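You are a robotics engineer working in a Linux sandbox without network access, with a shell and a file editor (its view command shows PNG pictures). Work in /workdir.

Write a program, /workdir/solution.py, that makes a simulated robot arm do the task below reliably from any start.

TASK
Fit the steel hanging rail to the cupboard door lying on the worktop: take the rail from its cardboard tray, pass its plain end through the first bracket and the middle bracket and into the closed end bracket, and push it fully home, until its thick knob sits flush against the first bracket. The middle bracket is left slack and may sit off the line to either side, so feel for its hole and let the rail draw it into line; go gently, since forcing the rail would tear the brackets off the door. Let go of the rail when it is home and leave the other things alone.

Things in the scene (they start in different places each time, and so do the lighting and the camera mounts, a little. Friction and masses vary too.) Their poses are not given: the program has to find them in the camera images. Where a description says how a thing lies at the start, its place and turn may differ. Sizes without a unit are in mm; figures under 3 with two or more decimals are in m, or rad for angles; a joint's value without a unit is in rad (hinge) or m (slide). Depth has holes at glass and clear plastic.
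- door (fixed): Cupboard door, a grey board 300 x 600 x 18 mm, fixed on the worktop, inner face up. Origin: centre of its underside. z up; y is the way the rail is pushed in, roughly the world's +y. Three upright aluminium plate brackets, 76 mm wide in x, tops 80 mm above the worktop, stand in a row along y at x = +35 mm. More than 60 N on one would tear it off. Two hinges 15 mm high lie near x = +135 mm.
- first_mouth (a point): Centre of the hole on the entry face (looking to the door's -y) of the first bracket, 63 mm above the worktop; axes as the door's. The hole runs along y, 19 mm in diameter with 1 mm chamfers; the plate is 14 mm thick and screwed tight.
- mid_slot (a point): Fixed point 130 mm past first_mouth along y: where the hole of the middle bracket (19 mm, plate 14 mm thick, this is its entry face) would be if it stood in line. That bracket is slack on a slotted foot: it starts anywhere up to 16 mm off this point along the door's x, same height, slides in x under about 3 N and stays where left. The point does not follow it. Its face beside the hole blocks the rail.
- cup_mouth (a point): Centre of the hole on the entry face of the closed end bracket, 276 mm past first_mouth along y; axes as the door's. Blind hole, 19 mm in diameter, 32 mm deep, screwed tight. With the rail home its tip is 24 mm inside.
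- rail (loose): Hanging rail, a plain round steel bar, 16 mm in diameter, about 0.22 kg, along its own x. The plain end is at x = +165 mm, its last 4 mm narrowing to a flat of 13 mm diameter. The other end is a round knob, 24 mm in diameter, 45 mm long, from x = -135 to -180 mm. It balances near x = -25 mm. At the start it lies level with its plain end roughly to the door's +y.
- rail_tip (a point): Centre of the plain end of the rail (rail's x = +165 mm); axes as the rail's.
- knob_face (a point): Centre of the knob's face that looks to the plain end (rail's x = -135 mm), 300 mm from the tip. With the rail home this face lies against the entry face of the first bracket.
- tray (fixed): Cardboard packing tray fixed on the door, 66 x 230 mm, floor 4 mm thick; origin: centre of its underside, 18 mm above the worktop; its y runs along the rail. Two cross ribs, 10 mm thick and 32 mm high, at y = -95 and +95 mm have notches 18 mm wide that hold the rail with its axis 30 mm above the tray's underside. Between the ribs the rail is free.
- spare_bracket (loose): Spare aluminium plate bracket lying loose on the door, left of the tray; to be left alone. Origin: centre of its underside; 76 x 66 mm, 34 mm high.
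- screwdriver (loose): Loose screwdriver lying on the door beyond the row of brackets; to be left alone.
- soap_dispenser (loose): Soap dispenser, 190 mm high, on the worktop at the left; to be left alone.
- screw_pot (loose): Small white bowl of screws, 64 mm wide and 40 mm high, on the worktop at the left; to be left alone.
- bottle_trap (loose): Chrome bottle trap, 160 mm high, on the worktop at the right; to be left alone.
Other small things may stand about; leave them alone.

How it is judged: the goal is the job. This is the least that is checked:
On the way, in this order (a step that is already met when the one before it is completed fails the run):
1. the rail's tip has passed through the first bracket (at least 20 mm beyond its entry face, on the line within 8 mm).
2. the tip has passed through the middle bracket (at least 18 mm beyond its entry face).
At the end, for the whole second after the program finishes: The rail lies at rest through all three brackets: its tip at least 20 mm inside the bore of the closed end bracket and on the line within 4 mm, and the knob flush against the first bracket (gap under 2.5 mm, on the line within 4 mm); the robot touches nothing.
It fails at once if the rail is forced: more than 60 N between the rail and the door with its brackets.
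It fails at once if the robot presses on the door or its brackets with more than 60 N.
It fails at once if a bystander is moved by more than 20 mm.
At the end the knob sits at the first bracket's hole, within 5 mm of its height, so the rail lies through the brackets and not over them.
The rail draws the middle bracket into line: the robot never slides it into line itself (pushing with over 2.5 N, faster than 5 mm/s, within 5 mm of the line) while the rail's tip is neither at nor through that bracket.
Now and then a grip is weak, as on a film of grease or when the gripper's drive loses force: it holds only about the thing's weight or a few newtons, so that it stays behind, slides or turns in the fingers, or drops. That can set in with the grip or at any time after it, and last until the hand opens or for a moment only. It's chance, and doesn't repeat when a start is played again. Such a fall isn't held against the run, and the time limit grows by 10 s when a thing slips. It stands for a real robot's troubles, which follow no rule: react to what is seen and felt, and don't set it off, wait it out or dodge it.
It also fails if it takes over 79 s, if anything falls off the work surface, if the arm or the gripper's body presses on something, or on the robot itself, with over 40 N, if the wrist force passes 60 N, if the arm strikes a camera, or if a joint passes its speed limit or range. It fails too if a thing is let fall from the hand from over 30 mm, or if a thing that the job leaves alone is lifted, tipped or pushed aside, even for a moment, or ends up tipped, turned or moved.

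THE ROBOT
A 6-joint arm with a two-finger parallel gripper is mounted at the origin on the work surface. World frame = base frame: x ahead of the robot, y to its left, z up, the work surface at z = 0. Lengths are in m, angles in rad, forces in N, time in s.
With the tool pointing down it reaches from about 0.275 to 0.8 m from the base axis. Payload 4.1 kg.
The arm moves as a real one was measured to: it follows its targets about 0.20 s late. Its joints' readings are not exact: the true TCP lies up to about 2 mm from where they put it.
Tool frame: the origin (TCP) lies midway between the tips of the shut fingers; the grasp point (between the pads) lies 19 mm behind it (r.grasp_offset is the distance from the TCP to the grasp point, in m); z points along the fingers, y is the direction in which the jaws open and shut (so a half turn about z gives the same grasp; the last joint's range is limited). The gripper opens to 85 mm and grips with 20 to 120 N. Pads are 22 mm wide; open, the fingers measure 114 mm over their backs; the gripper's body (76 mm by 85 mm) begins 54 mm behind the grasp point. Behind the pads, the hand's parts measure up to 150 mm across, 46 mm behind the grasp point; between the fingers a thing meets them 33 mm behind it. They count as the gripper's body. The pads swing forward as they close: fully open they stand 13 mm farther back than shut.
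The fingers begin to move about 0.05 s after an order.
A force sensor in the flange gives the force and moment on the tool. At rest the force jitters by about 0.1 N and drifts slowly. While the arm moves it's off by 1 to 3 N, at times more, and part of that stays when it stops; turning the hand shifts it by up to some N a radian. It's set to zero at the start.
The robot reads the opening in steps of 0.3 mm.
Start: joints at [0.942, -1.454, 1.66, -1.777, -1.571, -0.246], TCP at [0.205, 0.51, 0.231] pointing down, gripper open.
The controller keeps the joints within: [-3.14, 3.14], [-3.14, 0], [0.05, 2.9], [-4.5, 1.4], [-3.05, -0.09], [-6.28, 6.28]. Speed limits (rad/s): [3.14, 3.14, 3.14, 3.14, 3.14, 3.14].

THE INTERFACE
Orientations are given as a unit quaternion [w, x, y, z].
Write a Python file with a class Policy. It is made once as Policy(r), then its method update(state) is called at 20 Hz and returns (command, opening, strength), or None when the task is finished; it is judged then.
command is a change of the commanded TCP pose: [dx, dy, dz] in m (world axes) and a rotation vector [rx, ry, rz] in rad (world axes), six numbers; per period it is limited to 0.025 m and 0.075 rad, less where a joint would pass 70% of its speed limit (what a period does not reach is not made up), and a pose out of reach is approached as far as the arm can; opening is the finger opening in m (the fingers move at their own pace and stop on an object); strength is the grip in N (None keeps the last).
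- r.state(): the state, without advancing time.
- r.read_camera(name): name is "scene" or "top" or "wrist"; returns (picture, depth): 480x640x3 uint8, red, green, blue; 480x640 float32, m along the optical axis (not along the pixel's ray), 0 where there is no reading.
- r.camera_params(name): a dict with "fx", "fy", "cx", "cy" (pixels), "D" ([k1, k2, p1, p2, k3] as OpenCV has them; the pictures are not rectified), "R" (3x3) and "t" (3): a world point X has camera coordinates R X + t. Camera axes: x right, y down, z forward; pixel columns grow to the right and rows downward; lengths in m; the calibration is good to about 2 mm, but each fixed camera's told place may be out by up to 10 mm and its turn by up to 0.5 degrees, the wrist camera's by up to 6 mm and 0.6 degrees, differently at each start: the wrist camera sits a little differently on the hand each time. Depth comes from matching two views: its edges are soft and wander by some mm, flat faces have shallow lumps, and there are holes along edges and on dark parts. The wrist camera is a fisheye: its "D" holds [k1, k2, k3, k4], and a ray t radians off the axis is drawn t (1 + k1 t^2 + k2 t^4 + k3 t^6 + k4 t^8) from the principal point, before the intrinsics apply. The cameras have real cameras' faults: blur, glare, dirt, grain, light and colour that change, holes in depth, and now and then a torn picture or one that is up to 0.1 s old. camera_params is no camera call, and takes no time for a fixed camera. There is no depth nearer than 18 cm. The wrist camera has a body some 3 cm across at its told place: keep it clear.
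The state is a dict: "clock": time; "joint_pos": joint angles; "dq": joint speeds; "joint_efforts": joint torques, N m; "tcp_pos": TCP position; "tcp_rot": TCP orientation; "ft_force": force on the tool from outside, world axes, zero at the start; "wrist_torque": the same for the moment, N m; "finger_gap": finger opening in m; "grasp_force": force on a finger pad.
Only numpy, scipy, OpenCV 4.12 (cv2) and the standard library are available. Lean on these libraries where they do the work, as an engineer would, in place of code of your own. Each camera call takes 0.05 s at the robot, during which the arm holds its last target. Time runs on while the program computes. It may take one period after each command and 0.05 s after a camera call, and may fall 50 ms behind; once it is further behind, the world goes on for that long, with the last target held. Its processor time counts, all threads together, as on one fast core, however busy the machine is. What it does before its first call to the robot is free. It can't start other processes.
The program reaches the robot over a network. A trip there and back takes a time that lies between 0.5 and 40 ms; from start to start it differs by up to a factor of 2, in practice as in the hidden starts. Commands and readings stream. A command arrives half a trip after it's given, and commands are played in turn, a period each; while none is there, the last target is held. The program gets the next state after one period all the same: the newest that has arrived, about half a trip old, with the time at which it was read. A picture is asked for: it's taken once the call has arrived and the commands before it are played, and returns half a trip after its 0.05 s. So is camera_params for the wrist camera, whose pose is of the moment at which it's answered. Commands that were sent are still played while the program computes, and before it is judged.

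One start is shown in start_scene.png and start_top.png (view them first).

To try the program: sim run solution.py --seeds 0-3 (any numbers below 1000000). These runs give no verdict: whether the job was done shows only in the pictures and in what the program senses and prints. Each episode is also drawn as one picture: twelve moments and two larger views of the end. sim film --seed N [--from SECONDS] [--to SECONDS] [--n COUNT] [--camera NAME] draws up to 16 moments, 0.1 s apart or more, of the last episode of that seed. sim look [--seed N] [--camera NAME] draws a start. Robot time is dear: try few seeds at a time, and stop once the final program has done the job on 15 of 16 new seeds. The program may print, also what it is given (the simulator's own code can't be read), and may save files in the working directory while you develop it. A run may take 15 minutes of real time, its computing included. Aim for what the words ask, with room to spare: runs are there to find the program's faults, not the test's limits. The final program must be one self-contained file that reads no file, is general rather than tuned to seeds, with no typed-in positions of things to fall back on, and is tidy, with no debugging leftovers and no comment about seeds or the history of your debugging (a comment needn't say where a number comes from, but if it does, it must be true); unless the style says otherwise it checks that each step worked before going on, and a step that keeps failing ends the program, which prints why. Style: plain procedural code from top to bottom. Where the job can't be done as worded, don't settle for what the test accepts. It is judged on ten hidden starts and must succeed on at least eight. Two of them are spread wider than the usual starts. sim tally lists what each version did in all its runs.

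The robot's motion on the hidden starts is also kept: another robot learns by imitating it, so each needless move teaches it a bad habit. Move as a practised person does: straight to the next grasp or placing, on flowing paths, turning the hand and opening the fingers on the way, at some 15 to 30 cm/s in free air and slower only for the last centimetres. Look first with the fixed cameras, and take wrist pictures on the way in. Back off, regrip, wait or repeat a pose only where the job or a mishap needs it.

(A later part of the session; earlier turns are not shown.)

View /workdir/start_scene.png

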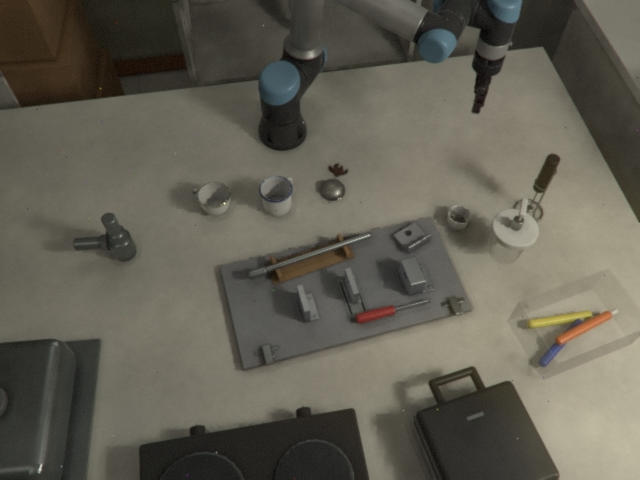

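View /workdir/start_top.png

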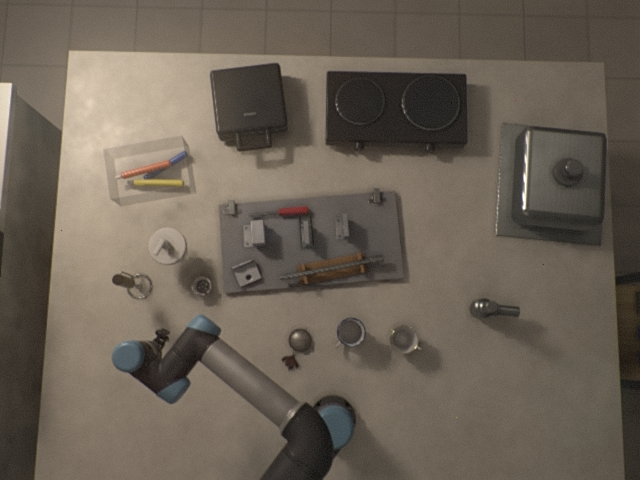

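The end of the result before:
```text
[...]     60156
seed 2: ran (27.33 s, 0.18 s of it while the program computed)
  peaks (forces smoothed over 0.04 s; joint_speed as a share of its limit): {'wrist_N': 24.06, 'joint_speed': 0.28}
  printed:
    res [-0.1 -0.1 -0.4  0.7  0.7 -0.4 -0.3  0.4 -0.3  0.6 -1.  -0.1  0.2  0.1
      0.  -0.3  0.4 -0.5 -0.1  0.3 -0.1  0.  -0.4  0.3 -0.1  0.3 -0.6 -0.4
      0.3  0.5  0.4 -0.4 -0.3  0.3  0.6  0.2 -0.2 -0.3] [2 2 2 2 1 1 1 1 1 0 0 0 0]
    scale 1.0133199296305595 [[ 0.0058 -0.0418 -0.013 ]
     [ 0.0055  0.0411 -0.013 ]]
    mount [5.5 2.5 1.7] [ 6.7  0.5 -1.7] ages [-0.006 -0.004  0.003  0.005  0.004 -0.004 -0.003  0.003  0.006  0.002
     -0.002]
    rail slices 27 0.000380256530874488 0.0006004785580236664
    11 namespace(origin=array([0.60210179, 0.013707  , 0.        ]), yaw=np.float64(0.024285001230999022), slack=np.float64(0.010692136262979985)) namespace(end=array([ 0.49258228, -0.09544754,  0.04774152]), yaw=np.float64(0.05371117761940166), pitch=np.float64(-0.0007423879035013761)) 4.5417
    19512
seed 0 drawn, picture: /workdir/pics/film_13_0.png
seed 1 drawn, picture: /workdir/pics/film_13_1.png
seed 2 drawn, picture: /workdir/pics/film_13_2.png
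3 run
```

```bash
cd /workdir; cat > t2.py <<'E'
import pickle,sys
exec(open('core.py').read())
np.set_printoptions(suppress=True,linewidth=200)
for k,stride in zip(sys.argv[1::2],sys.argv[2::2]):
    (row,rail),log,pics=pickle.load(open(f'data/e2_{k}.pkl','rb'))
    T=turn(row.yaw)
    for n,(tag,st,cmd) in enumerate(log):
        if tag in('fly','-') or n%int(stride):continue
        a=tcp_axes(st).as_matrix();tip=to_row(row,st['tcp_pos']+.322*a[:,0]-.014*a[:,2])
        if tag=='carry' and n%8: continue
        if tag in('side','top','face') and np.linalg.norm(st['ft_force']@T-prev)<.35 and n%6: continue
        prev=st['ft_force']@T
        print(tag,'%.2f'%st['clock'],np.round(tip*1e3,1),np.round((cmd-st['tcp_pos'])@T*1e3,1),np.round(st['ft_force']@T,1),np.round(st['wrist_torque']@T,2),'%.1f %.0f'%(st['finger_gap']*1e3,st['grasp_force']))
E
python3 t2.py 60156 2 19512 2
```

View /workdir/pics/film_13_1.png

```text
close 5.95 [-139.   198.9   48.4] [ 0.  -0.  -0.4] [ 1.3  2.3 -0. ] [ 0.02 -0.01 -0.03] 40.3 0
close 6.05 [-139.   198.9   48.2] [ 0.   0.  -0.2] [1.5 2.2 0.3] [ 0.03 -0.01 -0.01] 25.5 0
close 6.15 [-138.9  198.9   48.1] [-0.1  0.  -0.2] [0.3 2.3 3.4] [0.12 0.3  0.05] 20.0 119
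close 6.25 [-138.9  198.9   48.1] [-0.   0.  -0.1] [0.2 2.4 3.5] [0.13 0.3  0.06] 20.0 119
close 6.35 [-138.9  198.9   48.1] [-0.1  0.  -0.1] [0.2 2.1 3.2] [0.11 0.31 0.05] 20.0 119
close 6.45 [-138.9  198.9   48.1] [-0.1  0.  -0.1] [0.2 2.2 3.4] [0.13 0.3  0.05] 20.0 119
close 6.55 [-138.9  198.9   48.1] [-0.1  0.  -0.1] [0.3 2.3 3.4] [0.12 0.3  0.05] 20.0 119
close 6.65 [-138.9  198.9   48.1] [-0.   0.  -0.1] [0.1 2.4 3.4] [0.13 0.31 0.06] 20.0 119
lift 6.82 [-138.9  198.9   48.1] [-0.1  0.1  3.1] [0.4 2.4 2.9] [0.12 0.26 0.04] 20.0 119
lift 6.92 [-139.1  198.9   49.4] [ 0.1 -0.  10.3] [ 1.1  2.3 -1.9] [-0.08  0.   -0.02] 20.0 118
lift 7.02 [-139.1  198.9   53.7] [ 0.2 -0.  16.8] [ 2.   1.8 -2.9] [-0.31 -0.03 -0.03] 20.0 118
lift 7.12 [-139.   198.9   61.5] [ 0.1  0.  19.9] [ 0.9  3.1 -2.1] [-0.27 -0.01 -0.02] 20.0 118
lift 7.22 [-138.9  198.8   71. ] [ 0.   0.1 18.7] [ 1.8  2.4 -2.6] [-0.24 -0.03 -0.03] 20.0 118
lift 7.32 [-138.9  198.8   80.3] [-0.1  0.1 12.6] [ 1.3  1.6 -1.6] [-0.23 -0.02 -0.02] 20.0 118
lift 7.42 [-138.8  198.8   87.2] [-0.1  0.1  5.7] [ 1.4  1.9 -1.8] [-0.24 -0.04 -0.02] 20.0 118
lift 7.52 [-138.9  198.9   90.6] [-0.   0.1  2.3] [ 1.2  2.2 -1.7] [-0.24 -0.02 -0.  ] 20.0 118
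lift 7.62 [-139.   198.9   92. ] [0.  0.  0.9] [ 1.3  2.4 -2.5] [-0.26 -0.02 -0.02] 20.0 118
lift 7.72 [-139.   198.9   92.6] [0.1 0.  0.4] [ 1.9  2.2 -2. ] [-0.25 -0.04 -0.01] 20.0 118
lift 7.82 [-139.   198.9   92.8] [0.1 0.  0.2] [ 1.8  2.1 -1.8] [-0.26 -0.03 -0.02] 20.0 118
lift 7.92 [-139.1  198.9   92.8] [0.1 0.  0.2] [ 1.7  2.1 -2.2] [-0.25 -0.02 -0.01] 20.0 118
carry 8.08 [-139.   198.9   92.9] [ 0.3 -0.6  0.1] [ 2.  2. -2.] [-0.24 -0.02 -0.03] 20.0 118
carry 8.48 [-131.5  182.7   92.9] [  7.7 -25.1   0.1] [ 1.9  3.2 -2.3] [-0.17 -0.   -0.02] 20.0 118
carry 8.88 [-103.6  122.3   93. ] [ 11.3 -37.8  -0. ] [ 1.3  1.7 -2.3] [-0.23 -0.01 -0.03] 20.0 118
carry 9.28 [-71.   50.7  93. ] [  8.5 -28.6   0. ] [ 1.9  2.3 -1.6] [-0.29 -0.03 -0.01] 20.0 118
carry 9.68 [-53.4  11.2  92.6] [ 1.  -2.5 -4.3] [ 1.9  1.5 -1.6] [-0.32 -0.02 -0.02] 20.0 118
carry 10.08 [-52.1  10.5  74.2] [  0.1   1.4 -10.6] [ 2.4  1.5 -1.6] [-0.24 -0.01 -0.02] 20.0 118
side 10.18 [-52.1  11.3  68.6] [ 0.1  0.7 -5.5] [ 2.   2.1 -1.3] [-0.25 -0.   -0.02] 20.0 118
side 10.28 [-52.1  11.7  65.3] [ 0.1  0.3 -2.2] [ 1.9  1.3 -2. ] [-0.26 -0.01 -0.02] 20.0 118
side 10.38 [-52.1  11.9  63.8] [ 0.1  0.1 -0.7] [ 1.7  1.6 -1.7] [-0.25 -0.   -0.02] 20.0 118
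side 10.48 [-52.1  12.   63.2] [ 0.1  0.  -0.2] [ 1.7  1.7 -1.4] [-0.24 -0.02 -0.03] 20.0 118
side 10.58 [-52.1  12.   63. ] [0.1 0.  0. ] [ 1.8  1.7 -1.5] [-0.25 -0.   -0.01] 20.0 118
side 10.88 [-52.   12.   62.9] [0.8 0.  0.1] [ 2.   1.7 -1.5] [-0.24 -0.   -0.02] 20.0 118
side 11.08 [-51.3  12.   62.9] [ 1.  -0.   0.1] [ 1.4  2.  -1.3] [-0.24 -0.01 -0.02] 20.0 118
side 11.18 [-50.8  12.   62.9] [ 1.1 -0.   0.2] [ 1.7  1.8 -1.8] [-0.25 -0.01 -0.  ] 20.0 118
side 11.48 [-49.3  12.   62.9] [ 1.1 -0.   0.2] [ 1.6  1.5 -1.8] [-0.26  0.   -0.02] 20.0 118
side 11.68 [-48.3  12.   62.9] [ 1.1 -0.   0.1] [ 1.4  1.2 -2.2] [-0.26  0.   -0.03] 20.0 118
side 11.78 [-47.9  12.   62.9] [ 1.1 -0.   0.1] [ 1.5  1.5 -2.4] [-0.26  0.   -0.01] 20.0 118
side 11.98 [-46.9  12.   62.9] [ 1.1 -0.   0.1] [ 1.6  1.1 -2.2] [-0.26 -0.01 -0.03] 20.0 118
side 12.08 [-46.3  12.   62.9] [1.1 0.  0.1] [ 1.6  1.1 -2.2] [-0.25  0.01 -0.03] 20.0 118
side 12.28 [-45.3  12.   62.9] [ 1.1 -0.   0.1] [ 1.2  1.5 -2. ] [-0.23  0.05  0.04] 20.0 118
side 12.38 [-44.9  12.   62.9] [ 1.1 -0.   0.1] [ 0.9  1.2 -2. ] [-0.28  0.09  0.09] 20.0 118
side 12.48 [-44.4  12.   62.8] [ 1.2 -0.   0.2] [ 0.4  1.4 -1.5] [-0.29  0.15  0.18] 20.0 118
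side 12.58 [-44.   12.   62.8] [ 1.2 -0.   0.2] [ 0.4  1.7 -1.7] [-0.29  0.22  0.26] 20.0 118
side 12.68 [-43.5  12.   62.8] [ 1.2 -0.   0.2] [-0.   1.5 -1.3] [-0.3   0.27  0.33] 20.0 118
side 12.78 [-43.   12.   62.8] [ 1.2 -0.   0.2] [-0.6  1.5 -1.5] [-0.33  0.35  0.4 ] 20.0 118
side 12.98 [-42.1  12.   62.8] [ 1.2 -0.   0.2] [-0.4  1.1 -1.8] [-0.35  0.46  0.55] 20.0 118
side 13.08 [-41.7  12.   62.8] [ 1.2 -0.   0.2] [-0.9  1.4 -1.6] [-0.35  0.52  0.63] 20.0 118
side 13.28 [-40.7  12.   62.8] [ 0.8 -0.   0.2] [-1.1  1.4 -1.6] [-0.4   0.63  0.75] 20.0 118
side 13.48 [-40.3  12.   62.8] [0.4 0.  0.2] [-1.4  1.  -1.5] [-0.39  0.69  0.83] 20.0 119
side 13.58 [-40.3  12.   62.7] [ 0.3 -0.   0.3] [-1.7  1.  -1.5] [-0.4   0.7   0.83] 20.0 119
side 13.68 [-40.3  12.   62.8] [-1.5  0.   0.3] [-1.2  1.1 -1.7] [-0.39  0.69  0.81] 20.0 119
side 13.78 [-41.   12.   62.8] [-5.1  0.   0.3] [-0.5  1.3 -1.9] [-0.37  0.53  0.64] 20.0 118
side 13.88 [-43.2  12.   62.8] [-7.  -0.   0.3] [ 1.   1.7 -2. ] [-0.23  0.24  0.29] 20.0 118
side 13.98 [-46.4  12.   62.8] [-5.6 -0.   0.2] [ 1.7  2.1 -1.6] [-0.26 -0.   -0.02] 20.0 118
top 15.28 [-6.7 11.9 95.9] [6.6 0.1 0.1] [ 1.5  2.2 -2.5] [-0.26 -0.09 -0.01] 20.0 118
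top 15.38 [-2.7 12.  95.8] [2.7 0.  0.2] [ 2.   1.2 -1.8] [-0.24 -0.05 -0.02] 20.0 118
top 15.48 [-1.1 12.  95.8] [ 1.1 -0.   0.2] [ 1.4  1.4 -1.8] [-0.26 -0.02 -0.03] 20.0 118
top 15.58 [-0.5 12.  95.8] [0.4 0.  0.2] [ 1.1  1.2 -2.2] [-0.27 -0.03 -0.01] 20.0 118
top 15.68 [-0.2 12.  95.8] [ 0.2 -0.   0.2] [ 1.1  1.7 -2.2] [-0.25 -0.01 -0.01] 20.0 118
top 15.98 [-0.1 12.  95.6] [ 0.1  0.  -0.6] [ 0.9  1.6 -2.1] [-0.27 -0.01 -0.01] 20.0 118
top 16.28 [-0.1 12.  94.3] [ 0.1 -0.  -0.8] [ 1.   1.6 -2. ] [-0.24 -0.01 -0.  ] 20.0 118
top 16.48 [-0.1 12.  93.3] [ 0.1 -0.  -0.8] [ 0.9  1.3 -1.7] [-0.27  0.01 -0.  ] 20.0 118
top 16.58 [-0.1 12.  92.9] [ 0.1 -0.  -0.8] [ 1.1  1.6 -1.8] [-0.23 -0.02 -0.01] 20.0 118
top 16.68 [-0.1 12.  92.4] [ 0.1 -0.  -0.8] [ 1.1  1.6 -1.3] [-0.2 -0.  -0. ] 20.0 118
top 16.88 [-0.1 12.  91.4] [ 0.1 -0.  -0.8] [ 1.2  1.5 -1.4] [-0.17  0.01  0.  ] 20.0 118
top 16.98 [-0.1 12.  90.9] [ 0.1 -0.  -0.9] [ 0.9  1.4 -1. ] [-0.15  0.01  0.02] 20.0 118
top 17.18 [-0.1 12.  89.9] [ 0.1 -0.  -0.9] [ 1.   1.9 -1. ] [-0.09  0.01  0.01] 20.0 118
top 17.28 [-0.1 12.  89.4] [ 0.1  0.  -0.9] [ 1.4  1.7 -0.8] [-0.09  0.    0.01] 20.0 118
top 17.38 [-0.1 12.  88.9] [ 0.1 -0.  -0.9] [ 1.3  1.8 -1.3] [-0.06  0.01 -0.  ] 20.0 118
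top 17.48 [-0.1 12.  88.4] [ 0.1 -0.  -0.9] [ 1.4  1.8 -0.9] [-0.03  0.    0.01] 20.0 118
top 17.68 [-0.1 12.  87.4] [ 0.  -0.  -0.9] [ 1.   1.7 -0.8] [ 0.    0.01 -0.01] 20.0 118
top 17.78 [-0.1 12.  86.9] [ 0.1 -0.  -0.9] [ 1.5  2.1 -0.6] [ 0.04 -0.01  0.01] 20.0 118
top 17.88 [-0.1 12.  86.5] [ 0.1 -0.  -0.9] [ 1.6  1.8 -0.1] [ 0.06 -0.   -0.01] 20.0 118
top 17.98 [-0.1 12.  86. ] [ 0.1 -0.  -0.4] [ 1.2  1.8 -0.5] [ 0.06  0.   -0.01] 20.0 118
top 18.08 [-0.  12.  85.7] [ 0.1 -0.  -0.1] [ 1.4  1.6 -0.3] [ 0.08  0.01 -0.01] 20.0 118
top 18.18 [-0.  12.  85.6] [ 0. -0. -0.] [ 1.2  1.6 -0. ] [ 0.08 -0.01 -0.01] 20.0 118
top 18.38 [-0.1 12.  85.5] [ 0.1 -0.   1.7] [ 1.3  1.8 -0.2] [ 0.09 -0.   -0.01] 20.0 118
top 18.48 [-0.1 12.  86.1] [ 0.1 -0.1  4.7] [ 1.1  1.6 -0.5] [ 0.09 -0.   -0.02] 20.0 118
top 18.58 [-0.1 12.1 88.1] [ 0.1 -0.1  6.3] [ 1.4  2.  -1.5] [ 0.05 -0.01 -0.03] 20.0 118
top 18.68 [-0.1 12.  91. ] [ 0.1 -0.   5. ] [ 1.8  1.5 -1.6] [-0.14 -0.01 -0.02] 20.0 118
face 19.88 [21.9 -7.9 67. ] [ 0.1 -0.1 -3.9] [ 1.7  1.4 -2.3] [-0.27 -0.01 -0.02] 20.0 118
face 19.98 [21.8 -7.9 64.4] [ 0.2 -0.1 -1.3] [ 1.2  1.7 -1.8] [-0.27 -0.01 -0.02] 20.0 118
face 20.18 [21.9 -8.  63. ] [ 0.1  0.  -0. ] [ 1.4  1.5 -1.9] [-0.26 -0.01 -0.02] 20.0 118
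face 20.38 [21.9 -8.  62.9] [ 0.1 -0.   0.2] [ 1.7  1.7 -1.7] [-0.24 -0.01 -0.02] 20.0 118
face 20.48 [21.9 -8.  62.9] [0.1 0.5 0.2] [ 1.4  1.6 -2.1] [-0.26 -0.   -0.02] 20.0 118
face 20.68 [21.9 -7.4 62.8] [0.1 0.9 0.2] [ 1.4  1.3 -1.5] [-0.26  0.   -0.02] 20.0 118
face 20.78 [21.9 -6.9 62.8] [0.1 0.9 0.2] [ 1.4  0.9 -1.6] [-0.25 -0.02 -0.02] 20.0 118
face 20.88 [21.9 -6.5 62.8] [0.1 1.  0.2] [ 1.2  1.  -1.9] [-0.26  0.   -0.01] 20.0 118
face 20.98 [21.9 -6.  62.8] [0.1 1.  0.2] [ 1.4  1.3 -1.7] [-0.26 -0.01 -0.01] 20.0 118
face 21.08 [21.9 -5.5 62.9] [0.1 1.  0.1] [ 1.4  1.1 -1.9] [-0.26  0.   -0.01] 20.0 118
face 21.18 [21.9 -5.  62.9] [0.1 1.  0.2] [ 1.6  0.9 -2.2] [-0.25 -0.01 -0.02] 20.0 118
face 21.28 [21.9 -4.5 62.8] [0.1 1.  0.2] [ 1.8  1.3 -2.1] [-0.27 -0.   -0.02] 20.0 118
face 21.38 [21.9 -4.  62.8] [0.1 1.  0.2] [ 1.6  1.1 -1.9] [-0.26 -0.01 -0.02] 20.0 118
face 21.48 [21.9 -3.5 62.8] [0.1 1.  0.2] [ 1.4  1.5 -2. ] [-0.26 -0.   -0.02] 20.0 118
face 21.58 [21.9 -3.  62.8] [0.1 1.  0.2] [ 1.7  1.4 -1.9] [-0.26 -0.01 -0.03] 20.0 118
face 21.68 [21.9 -2.5 62.9] [0.1 1.  0.2] [ 1.7  1.4 -1.5] [-0.26 -0.01 -0.02] 20.0 118
face 21.78 [21.9 -2.  62.8] [0.1 1.  0.2] [ 1.7  1.5 -2. ] [-0.25 -0.02 -0.02] 20.0 118
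face 21.98 [21.9 -1.  62.8] [0.1 1.  0.2] [ 1.2  1.4 -2. ] [-0.26 -0.01 -0.02] 20.0 118
face 22.08 [21.9 -0.5 62.8] [0.1 1.  0.2] [ 1.6  1.5 -2. ] [-0.25 -0.01 -0.02] 20.0 118
face 22.28 [21.9  0.2 62.7] [0.1 1.3 0.1] [ 1.5 -2.1 -1.8] [-1.13  0.01  0.01] 20.0 118
face 22.38 [22.   0.4 62.6] [ 0.2  1.7 -0. ] [ 1.3 -5.3 -1.8] [-1.9   0.03  0.01] 20.0 118
face 22.48 [22.1  0.5 62.5] [ 0.2  1.8 -0.2] [ 1.5 -8.  -1.8] [-2.68  0.05  0.04] 20.0 118
face 22.58 [22.1  0.5 62.4] [ 0.2  1.8 -0.2] [  1.3 -10.1  -1.5] [-3.22  0.05  0.06] 20.0 118
face 22.68 [22.1  0.6 62.4] [ 0.2  1.7 -0.3] [  1.2 -10.9  -1.5] [-3.43  0.05  0.07] 20.0 118
face 22.88 [22.1  0.6 62.3] [ 0.3  1.3 -0.3] [  1.2 -11.1  -1.6] [-3.55  0.06  0.07] 20.0 118
face 22.98 [22.1  0.4 62.4] [ 0.3 -1.4 -0.3] [ 1.2 -9.5 -1.5] [-3.07  0.06  0.06] 20.0 118
face 23.08 [22.   0.  62.7] [ 0.2 -4.8 -0. ] [ 1.5  1.3 -1.8] [-0.46 -0.   -0.01] 20.0 118
face 23.18 [21.9 -1.8 62.8] [ 0.1 -5.8  0.2] [ 1.7  2.1 -1.9] [-0.23 -0.   -0.01] 20.0 118
hole 23.94 [ 4.1 -8.  62.9] [-4.1  0.   0.1] [ 2.1  2.  -2.2] [-0.27  0.04 -0.02] 20.0 118
hole 24.04 [ 1.7 -8.1 62.9] [-1.7  0.1  0.1] [ 1.7  2.  -2.2] [-0.25  0.02 -0.03] 20.0 118
hole 24.14 [ 0.6 -8.  62.9] [-0.6  0.   0.2] [ 1.4  1.9 -2.3] [-0.27  0.01 -0.01] 20.0 118
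hole 24.24 [ 0.2 -8.  62.9] [-0.2 -0.   0.2] [ 1.5  1.6 -1.9] [-0.25 -0.   -0.01] 20.0 118
hole 24.34 [ 0.  -8.  62.9] [-0.  -0.   0.1] [ 1.6  1.7 -1.9] [-0.26 -0.01 -0.01] 20.0 118
hole 24.44 [-0.1 -8.  62.8] [ 0.1 -0.   0.2] [ 1.6  1.8 -2.1] [-0.26 -0.02 -0.02] 20.0 118
hole 24.54 [-0.1 -8.  62.9] [0.1 0.8 0.2] [ 1.7  1.7 -2. ] [-0.26 -0.   -0.01] 20.0 118
hole 24.64 [-0.1 -7.7 62.9] [0.1 1.9 0.2] [ 1.7  1.7 -2.3] [-0.27 -0.01 -0.01] 20.0 118
hole 24.74 [-0.1 -6.9 62.8] [0.1 2.6 0.2] [ 1.9  1.8 -2. ] [-0.27  0.   -0.01] 20.0 118
hole 24.84 [-0.1 -5.6 62.8] [0.1 2.8 0.2] [ 1.3  1.5 -1.8] [-0.26 -0.01 -0.01] 20.0 118
hole 24.94 [-0.1 -4.2 62.8] [0.1 2.9 0.2] [ 1.8  1.6 -2.2] [-0.26 -0.01 -0.03] 20.0 118
hole 25.04 [-0.1 -2.7 62.8] [0.1 3.  0.2] [ 1.7  1.4 -1.8] [-0.27 -0.01 -0.03] 20.0 118
hole 25.14 [-0.1 -1.2 62.8] [0.1 3.  0.2] [ 2.1  1.5 -1.6] [-0.26  0.   -0.03] 20.0 118
hole 25.24 [-0.1  0.3 62.9] [0.1 3.  0.2] [ 1.6 -1.  -1.9] [-0.98  0.01 -0.02] 20.0 118
hole 25.34 [ 0.1  0.7 62.4] [ 0.1  4.1 -0.2] [  1.4 -10.4  -1.4] [-3.36  0.05  0.07] 20.0 118
hole 25.44 [ 0.3  1.  62.1] [ 0.2  3.8 -0.6] [  1.2 -18.5  -0.9] [-5.41  0.09  0.11] 20.0 118
hole 25.54 [ 0.4  1.3 61.9] [ 0.2  3.6 -0.8] [  1.2 -22.5  -1.2] [-6.43  0.11  0.13] 20.0 118
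hole 25.64 [ 0.4  1.3 61.9] [ 0.3  3.5 -0.9] [  1.4 -23.9  -1. ] [-6.8   0.1   0.13] 20.0 118
hole 25.74 [ 0.5  1.3 61.9] [ 0.3  3.5 -1. ] [  1.3 -24.4  -1. ] [-6.92  0.11  0.13] 20.0 118
hole 25.84 [ 0.5  1.3 61.8] [ 0.3  1.5 -0.9] [  1.4 -24.   -1.1] [-6.86  0.11  0.14] 20.0 118
hole 25.94 [ 0.4  1.  62. ] [ 0.3 -2.5 -0.8] [  1.6 -17.4  -0.9] [-5.19  0.05  0.07] 20.0 118
hole 26.04 [ 0.1  0.2 62.7] [ 0.2 -6.2 -0.3] [ 1.8 -1.3 -1.7] [-0.91  0.02  0.02] 20.0 118
hole 26.14 [-0.1 -2.2 62.9] [ 0.1 -5.8  0.1] [ 1.3  1.3 -2.5] [-0.26 -0.01 -0.  ] 20.0 118
close 5.92 [-122.3  238.4   48.5] [ 0.  -0.  -0.4] [-0.3  0.4  0.7] [-0.01 -0.02  0.01] 40.3 0
close 6.03 [-122.2  238.4   48.2] [-0.  -0.  -0.2] [0.2 0.7 0.6] [-0.01 -0.01  0.  ] 25.5 0
close 6.12 [-122.2  238.4   48.2] [-0.1  0.  -0.2] [-0.6  0.9  3.8] [0.1  0.23 0.06] 20.0 119
close 6.22 [-122.2  238.3   48.2] [-0.1  0.  -0.2] [-0.7  1.   3.9] [0.11 0.25 0.07] 20.0 119
close 6.33 [-122.2  238.4   48.1] [-0.1  0.  -0.2] [-0.7  0.8  3.9] [0.12 0.25 0.06] 20.0 119
close 6.42 [-122.2  238.4   48.1] [-0.1  0.  -0.2] [-0.7  0.7  3.8] [0.12 0.24 0.07] 20.0 119
close 6.53 [-122.2  238.4   48.1] [-0.1  0.  -0.2] [-0.8  0.8  3.8] [0.12 0.24 0.07] 20.0 119
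close 6.62 [-122.2  238.3   48.2] [-0.1  0.  -0.2] [-0.6  0.7  4. ] [0.12 0.25 0.08] 20.0 119
lift 6.78 [-122.2  238.4   48.2] [-0.1  0.   3.1] [-0.5  0.6  3.4] [0.09 0.19 0.06] 20.0 119
lift 6.88 [-122.4  238.4   49.4] [ 0.1 -0.  10.4] [ 0.7  0.6 -1. ] [-0.09 -0.01 -0.  ] 20.0 118
lift 6.98 [-122.4  238.4   53.8] [ 0.2 -0.  16.8] [ 0.5  0.3 -2.3] [-0.32 -0.01  0.  ] 20.0 118
lift 7.08 [-122.4  238.4   61.4] [ 0.1  0.  20. ] [-0.   0.7 -2.5] [-0.28  0.   -0.01] 20.0 118
lift 7.18 [-122.2  238.3   71. ] [-0.   0.1 18.7] [ 0.   0.6 -1.8] [-0.25  0.    0.02] 20.0 118
lift 7.28 [-122.2  238.3   80.4] [-0.1  0.1 12.6] [-0.1  0.2 -1.1] [-0.24 -0.    0.01] 20.0 118
lift 7.38 [-122.1  238.3   87.3] [-0.1  0.1  5.7] [ 0.2  0.9 -1.9] [-0.25  0.    0.02] 20.0 118
lift 7.48 [-122.2  238.3   90.7] [-0.1  0.1  2.3] [ 0.1  0.7 -2.2] [-0.27  0.    0.01] 20.0 118
lift 7.58 [-122.3  238.4   92.1] [0.  0.  0.9] [ 0.2  0.6 -2. ] [-0.25  0.01 -0.01] 20.0 118
lift 7.68 [-122.3  238.4   92.6] [0.  0.  0.4] [ 0.1  0.1 -2.4] [-0.26  0.    0.01] 20.0 118
lift 7.78 [-122.3  238.4   92.8] [0.1 0.  0.2] [-0.1  0.4 -2.4] [-0.25  0.    0.  ] 20.0 118
lift 7.88 [-122.4  238.4   92.9] [0.1 0.  0.1] [-0.   0.3 -2.5] [-0.26  0.    0.02] 20.0 118
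carry 8.05 [-122.4  238.4   92.9] [ 0.3 -0.7  0.1] [ 0.1  0.4 -2.5] [-0.25 -0.    0.02] 20.0 118
carry 8.45 [-116.3  218.8   93. ] [  7.9 -30.2   0.1] [ 1.   0.6 -2.4] [-0.18  0.02  0.01] 20.0 118
carry 8.85 [-93.4 145.7  93.1] [ 11.4 -45.4  -0.1] [-0.5  0.9 -1.4] [-0.24  0.01  0.  ] 20.0 118
carry 9.25 [-67.1  59.4  93.1] [  8.6 -34.3  -0. ] [ 0.8  1.1 -2.3] [-0.32 -0.01  0.01] 20.0 118
carry 9.65 [-53.1  11.8  92.6] [ 1.  -3.2 -4.3] [ 0.8 -0.1 -1.2] [-0.32 -0.01  0.01] 20.0 118
carry 10.05 [-52.   10.5  74.2] [  0.1   1.4 -10.6] [ 0.4  0.6 -1.1] [-0.27 -0.01  0.01] 20.0 118
side 10.15 [-52.1  11.3  68.6] [ 0.1  0.7 -5.5] [ 0.1  0.3 -2.4] [-0.27 -0.    0.01] 20.0 118
side 10.25 [-52.1  11.8  65.3] [ 0.1  0.2 -2.2] [ 0.2 -0.2 -2.1] [-0.26  0.02  0.  ] 20.0 118
side 10.35 [-52.1  11.9  63.8] [ 0.1  0.1 -0.8] [ 0.2  0.4 -2.1] [-0.27  0.    0.01] 20.0 118
side 10.55 [-52.1  12.   63. ] [0.1 0.  0. ] [ 0.2  0.5 -1.9] [-0.25  0.    0.01] 20.0 118
side 10.85 [-52.   12.   62.9] [ 0.7 -0.   0.1] [ 0.3  0.1 -1.8] [-0.25  0.01 -0.01] 20.0 118
side 11.15 [-50.8  12.   62.9] [ 1.1 -0.   0.2] [ 0.3  0.3 -2.1] [-0.26  0.    0.01] 20.0 118
side 11.25 [-50.3  12.   62.9] [ 1.1 -0.   0.1] [-0.1  0.5 -1.9] [-0.26  0.01  0.01] 20.0 118
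side 11.35 [-49.8  12.   62.9] [ 1.1 -0.   0.2] [ 0.1  0.2 -1.7] [-0.26  0.    0.02] 20.0 118
side 11.45 [-49.3  12.   62.9] [ 1.1 -0.   0.1] [-0.1  0.1 -1.8] [-0.26  0.01  0.02] 20.0 118
side 11.75 [-47.8  12.   62.9] [ 1.1 -0.   0.2] [ 0.3  0.3 -1.7] [-0.26 -0.    0.  ] 20.0 118
side 11.95 [-46.8  12.   62.9] [1.1 0.  0.1] [ 0.2  0.3 -1.3] [-0.25  0.   -0.01] 20.0 118
side 12.05 [-46.3  12.   62.9] [ 1.1 -0.   0.1] [ 0.4  0.2 -1.6] [-0.25  0.02 -0.  ] 20.0 118
side 12.15 [-45.8  12.   62.9] [ 1.1 -0.   0.2] [ 0.3  0.6 -1.8] [-0.26  0.01 -0.  ] 20.0 118
side 12.35 [-44.9  12.   62.9] [ 1.1 -0.   0.2] [ 0.1  0.1 -1.8] [-0.29  0.12  0.13] 20.0 118
side 12.45 [-44.4  12.   62.9] [ 1.1 -0.   0.1] [-0.4  0.2 -1.9] [-0.28  0.18  0.22] 20.0 118
side 12.55 [-43.9  12.   62.9] [ 1.1 -0.   0.2] [-0.7 -0.2 -2.1] [-0.3   0.23  0.29] 20.0 118
side 12.65 [-43.5  12.   62.9] [ 1.1 -0.   0.2] [-1.2 -0.1 -1.8] [-0.32  0.3   0.35] 20.0 118
side 12.85 [-42.6  12.   62.8] [ 1.2 -0.   0.2] [-1.9  0.1 -1.5] [-0.34  0.43  0.5 ] 20.0 118
side 12.95 [-42.1  12.   62.8] [1.2 0.  0.2] [-1.8 -0.5 -1.7] [-0.36  0.49  0.58] 20.0 118
side 13.05 [-41.6  12.   62.8] [1.2 0.  0.2] [-1.9  0.1 -1.9] [-0.37  0.55  0.65] 20.0 118
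side 13.15 [-41.2  12.   62.8] [ 1.  -0.   0.2] [-2.2 -0.3 -1.8] [-0.39  0.61  0.71] 20.0 118
side 13.25 [-40.8  12.   62.8] [0.6 0.  0.2] [-2.9 -0.1 -1.5] [-0.38  0.65  0.78] 20.0 118
side 13.35 [-40.6  12.   62.8] [0.4 0.  0.3] [-2.9 -0.4 -2. ] [-0.4   0.69  0.81] 20.0 119
side 13.55 [-40.5  12.   62.8] [-0.2 -0.   0.2] [-2.9 -0.4 -1.9] [-0.4   0.68  0.83] 20.0 119
side 13.65 [-40.7  11.9  62.8] [-3.3  0.1  0.2] [-2.2 -0.1 -1.7] [-0.36  0.59  0.75] 20.0 118
side 13.75 [-42.1  12.   62.8] [-6.3  0.   0.2] [-1.1  0.  -2.2] [-0.33  0.4   0.5 ] 20.0 118
side 13.85 [-44.9  12.   62.9] [-6.7 -0.   0.2] [ 0.6 -0.1 -2.2] [-0.23  0.03  0.06] 20.0 118
top 15.15 [-10.   11.9  95.9] [10.   0.1  0.1] [ 0.4  0.8 -1.5] [-0.25 -0.09 -0.01] 20.0 118
top 15.25 [-4.3 12.  95.9] [4.2 0.  0.2] [ 0.2  0.8 -2.3] [-0.26 -0.06 -0.01] 20.0 118
top 15.35 [-1.7 12.  95.8] [ 1.7 -0.   0.2] [ 0.   0.9 -2. ] [-0.26 -0.03  0.01] 20.0 118
top 15.45 [-0.7 12.  95.8] [ 0.7 -0.   0.2] [ 0.4  0.5 -1.4] [-0.27 -0.01 -0.  ] 20.0 118
top 15.55 [-0.3 12.  95.9] [ 0.3 -0.   0.2] [ 0.2  0.9 -1.5] [-0.26 -0.02  0.01] 20.0 118
top 15.65 [-0.1 12.  95.9] [ 0.1 -0.   0.2] [ 0.1  1.  -1.6] [-0.27  0.    0.01] 20.0 118
top 15.95 [-0.1 12.  95.5] [ 0.1  0.  -0.7] [ 0.1  0.8 -1.4] [-0.27 -0.01  0.01] 20.0 118
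top 16.25 [-0.1 12.  94.1] [ 0.1 -0.  -0.8] [ 0.2  0.7 -1.4] [-0.26 -0.01  0.01] 20.0 118
top 16.35 [-0.1 12.  93.6] [ 0.1 -0.  -0.8] [ 0.6  0.7 -1.3] [-0.26  0.01  0.  ] 20.0 118
top 16.45 [-0.1 12.  93.1] [ 0.1 -0.  -0.8] [ 0.3  0.7 -1.7] [-0.28  0.01  0.02] 20.0 118
top 16.55 [-0.1 12.  92.6] [ 0.1 -0.  -0.8] [ 0.6  0.5 -1.5] [-0.25  0.01  0.02] 20.0 118
top 16.65 [-0.1 12.  92.1] [ 0.1 -0.  -0.8] [ 0.2  0.6 -1.4] [-0.22  0.02  0.02] 20.0 118
top 16.85 [-0.1 12.  91.2] [ 0.1 -0.  -0.9] [ 0.2  0.2 -1.3] [-0.17  0.01  0.02] 20.0 118
top 17.15 [-0.  12.  89.7] [ 0.1 -0.  -0.8] [-0.1  0.5 -1.3] [-0.11  0.02  0.03] 20.0 118
top 17.35 [-0.  12.  88.7] [ 0.  -0.  -0.9] [ 0.1  0.7 -1. ] [-0.06  0.02  0.02] 20.0 118
top 17.45 [-0.  12.  88.2] [ 0.  -0.  -0.9] [ 0.2  0.4 -1.3] [-0.05  0.02  0.01] 20.0 118
top 17.65 [-0.  12.  87.2] [ 0.  -0.  -0.9] [ 0.4  0.1 -0.8] [0.01 0.01 0.02] 20.0 118
top 17.75 [-0.  12.  86.8] [ 0.  -0.  -0.9] [ 0.1  0.3 -1.1] [ 0.01  0.03 -0.01] 20.0 118
top 17.85 [-0.  12.  86.3] [ 0.  -0.1 -0.9] [ 0.2  0.1 -0.5] [0.04 0.02 0.02] 20.0 118
top 18.05 [-0.  12.  85.4] [ 0.  -0.  -0.1] [ 0.3  0.2 -0.3] [0.07 0.02 0.  ] 20.0 118
top 18.35 [-0.  12.  85.3] [ 0.  -0.   1.7] [ 0.4  0.1 -0.3] [ 0.09 -0.    0.  ] 20.0 118
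top 18.45 [-0.  12.1 85.9] [ 0.1 -0.1  4.8] [ 0.4  0.6 -0.5] [ 0.09 -0.01 -0.02] 20.0 118
top 18.55 [-0.1 12.1 87.9] [ 0.1 -0.1  6.5] [ 0.1  1.3 -2. ] [ 0.05 -0.   -0.  ] 20.0 118
top 18.65 [-0.  12.  90.9] [ 0.1 -0.   5.2] [ 0.4  0.6 -1.7] [-0.14  0.01  0.01] 20.0 118
face 19.85 [21.9 -8.  67. ] [ 0.1 -0.1 -3.9] [-0.2  0.1 -2.3] [-0.28 -0.    0.01] 20.0 118
face 19.95 [21.9 -8.  64.5] [ 0.1 -0.  -1.3] [ 0.7  0.8 -2.4] [-0.27  0.    0.01] 20.0 118
face 20.05 [21.9 -8.  63.5] [ 0.1 -0.  -0.4] [ 0.3  0.5 -2. ] [-0.26  0.    0.  ] 20.0 118
face 20.15 [21.9 -8.  63.1] [ 0.1 -0.  -0. ] [ 0.3  0.5 -2.3] [-0.26 -0.01  0.01] 20.0 118
face 20.45 [22.  -8.  62.9] [0.1 0.5 0.1] [ 0.   0.6 -2.1] [-0.26  0.01  0.02] 20.0 118
face 20.75 [21.9 -6.9 62.9] [0.1 0.9 0.2] [ 0.1  0.6 -2.2] [-0.26  0.    0.01] 20.0 118
face 20.95 [21.9 -6.  62.9] [0.1 1.  0.2] [ 0.2  0.3 -2.1] [-0.27  0.01  0.01] 20.0 118
face 21.05 [21.9 -5.5 62.9] [0.1 1.  0.2] [ 0.2  0.9 -1.9] [-0.26  0.02  0.02] 20.0 118
face 21.15 [21.9 -5.  62.9] [0.1 1.  0.2] [ 0.1  0.5 -2.2] [-0.25  0.01  0.01] 20.0 118
face 21.35 [21.9 -4.  62.9] [0.1 1.  0.2] [ 0.2  0.6 -2. ] [-0.26  0.01 -0.  ] 20.0 118
face 21.65 [21.9 -2.5 62.8] [0.1 1.  0.2] [ 0.   0.2 -1.9] [-0.26  0.   -0.  ] 20.0 118
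face 21.85 [21.9 -1.5 62.9] [0.1 1.  0.2] [ 0.3 -0.1 -1.9] [-0.24 -0.01  0.  ] 20.0 118
face 21.95 [21.9 -1.  62.9] [0.1 1.  0.2] [ 0.5 -0.2 -2. ] [-0.26  0.01 -0.01] 20.0 118
face 22.15 [22.  -0.3 62.7] [0.1 1.3 0.1] [ 0.4 -3.4 -1.8] [-1.14  0.01  0.01] 20.0 118
face 22.25 [22.  -0.2 62.6] [ 0.1  1.7 -0. ] [ 0.3 -6.4 -1.8] [-1.9   0.03  0.03] 20.0 118
face 22.35 [22.1 -0.1 62.5] [ 0.2  1.8 -0.2] [ 0.3 -9.3 -1.9] [-2.67  0.04  0.06] 20.0 118
face 22.45 [22.1  0.  62.4] [ 0.2  1.8 -0.3] [  0.2 -11.4  -1.8] [-3.19  0.05  0.06] 20.0 118
face 22.55 [22.1  0.  62.4] [ 0.3  1.8 -0.3] [  0.3 -12.6  -2. ] [-3.42  0.06  0.07] 20.0 118
face 22.85 [22.1 -0.1 62.4] [ 0.3 -1.2 -0.3] [  0.1 -11.2  -1.9] [-3.09  0.08  0.08] 20.0 118
face 22.95 [22.  -0.4 62.8] [ 0.2 -4.5 -0.1] [ 0.5 -1.2 -2.1] [-0.6   0.02 -0.  ] 20.0 118
face 23.05 [21.9 -2.1 62.9] [ 0.1 -5.5  0.1] [-0.3  0.5 -1.9] [-0.25 -0.    0.  ] 20.0 118
hole 23.82 [ 4.2 -8.  62.9] [-4.1  0.   0.2] [ 0.2  0.2 -1.3] [-0.26  0.05  0.02] 20.0 118
hole 23.92 [ 1.7 -8.  62.9] [-1.7  0.   0.1] [ 0.2  0.3 -1.3] [-0.27  0.01  0.02] 20.0 118
hole 24.02 [ 0.6 -8.  62.9] [-0.6 -0.   0.1] [ 0.7  0.7 -1.8] [-0.26  0.02  0.02] 20.0 118
hole 24.12 [ 0.2 -8.  62.9] [-0.2 -0.   0.2] [ 0.8  0.8 -1.6] [-0.26  0.01  0.  ] 20.0 118
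hole 24.22 [ 0.  -8.  62.9] [-0.  -0.   0.1] [ 0.8  0.9 -1.5] [-0.27  0.01  0.02] 20.0 118
hole 24.32 [-0.1 -8.  62.9] [ 0.1 -0.   0.2] [ 0.8  0.6 -1.7] [-0.25  0.01  0.01] 20.0 118
hole 24.42 [-0.  -8.  62.9] [0.1 0.7 0.2] [ 0.8  0.6 -1.5] [-0.26  0.    0.02] 20.0 118
hole 24.52 [-0.  -7.7 62.9] [0.  1.9 0.2] [ 0.7  0.5 -1.6] [-0.28  0.01  0.02] 20.0 118
hole 24.62 [-0.1 -6.8 62.9] [0.1 2.6 0.2] [ 0.8  0.4 -1.7] [-0.26  0.03  0.  ] 20.0 118
hole 24.72 [-0.1 -5.6 62.9] [0.1 2.8 0.2] [ 0.5 -0.1 -1.9] [-0.25 -0.01  0.02] 20.0 118
hole 24.82 [-0.1 -4.2 62.9] [0.1 2.9 0.2] [ 0.   0.3 -1.9] [-0.26  0.01 -0.01] 20.0 118
hole 24.92 [-0.1 -2.7 62.9] [0.1 3.  0.1] [ 0.5  0.1 -2. ] [-0.25 -0.   -0.  ] 20.0 118
hole 25.02 [-0.1 -1.2 62.9] [0.1 3.  0.2] [ 0.4  0.4 -2. ] [-0.26  0.01 -0.01] 20.0 118
hole 25.12 [-0.  -0.1 62.7] [0.1 3.4 0.1] [ 0.3 -6.  -1.9] [-1.87  0.02  0.03] 20.0 118
hole 25.22 [ 0.1  0.3 62.4] [ 0.2  3.7 -0.3] [  0.3 -14.3  -1.8] [-4.05  0.07  0.08] 20.0 118
hole 25.32 [ 0.2  0.6 62.1] [ 0.3  3.4 -0.7] [ -0.2 -20.3  -1.9] [-5.56  0.1   0.12] 20.0 118
hole 25.42 [ 0.3  0.7 62.1] [ 0.3  3.3 -0.9] [ -0.1 -22.7  -1.6] [-6.17  0.1   0.12] 20.0 118
hole 25.52 [ 0.3  0.8 62. ] [ 0.4  3.3 -0.9] [ -0.2 -23.5  -1.5] [-6.37  0.11  0.13] 20.0 118
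hole 25.62 [ 0.4  0.8 62. ] [ 0.4  2.8 -0.9] [ -0.2 -24.   -1.5] [-6.46  0.11  0.13] 20.0 118
hole 25.72 [ 0.3  0.6 62. ] [ 0.4 -0.4 -0.9] [ -0.1 -21.9  -1.2] [-5.95  0.11  0.12] 20.0 118
hole 25.82 [ 0.2  0.2 62.4] [ 0.3 -4.3 -0.6] [  0.2 -10.4  -1.8] [-3.07  0.05  0.06] 20.0 118
hole 25.92 [-0.  -1.  62.9] [ 0.2 -6.4  0. ] [ 1.   0.5 -2.4] [-0.18  0.02  0.  ] 20.0 118
```

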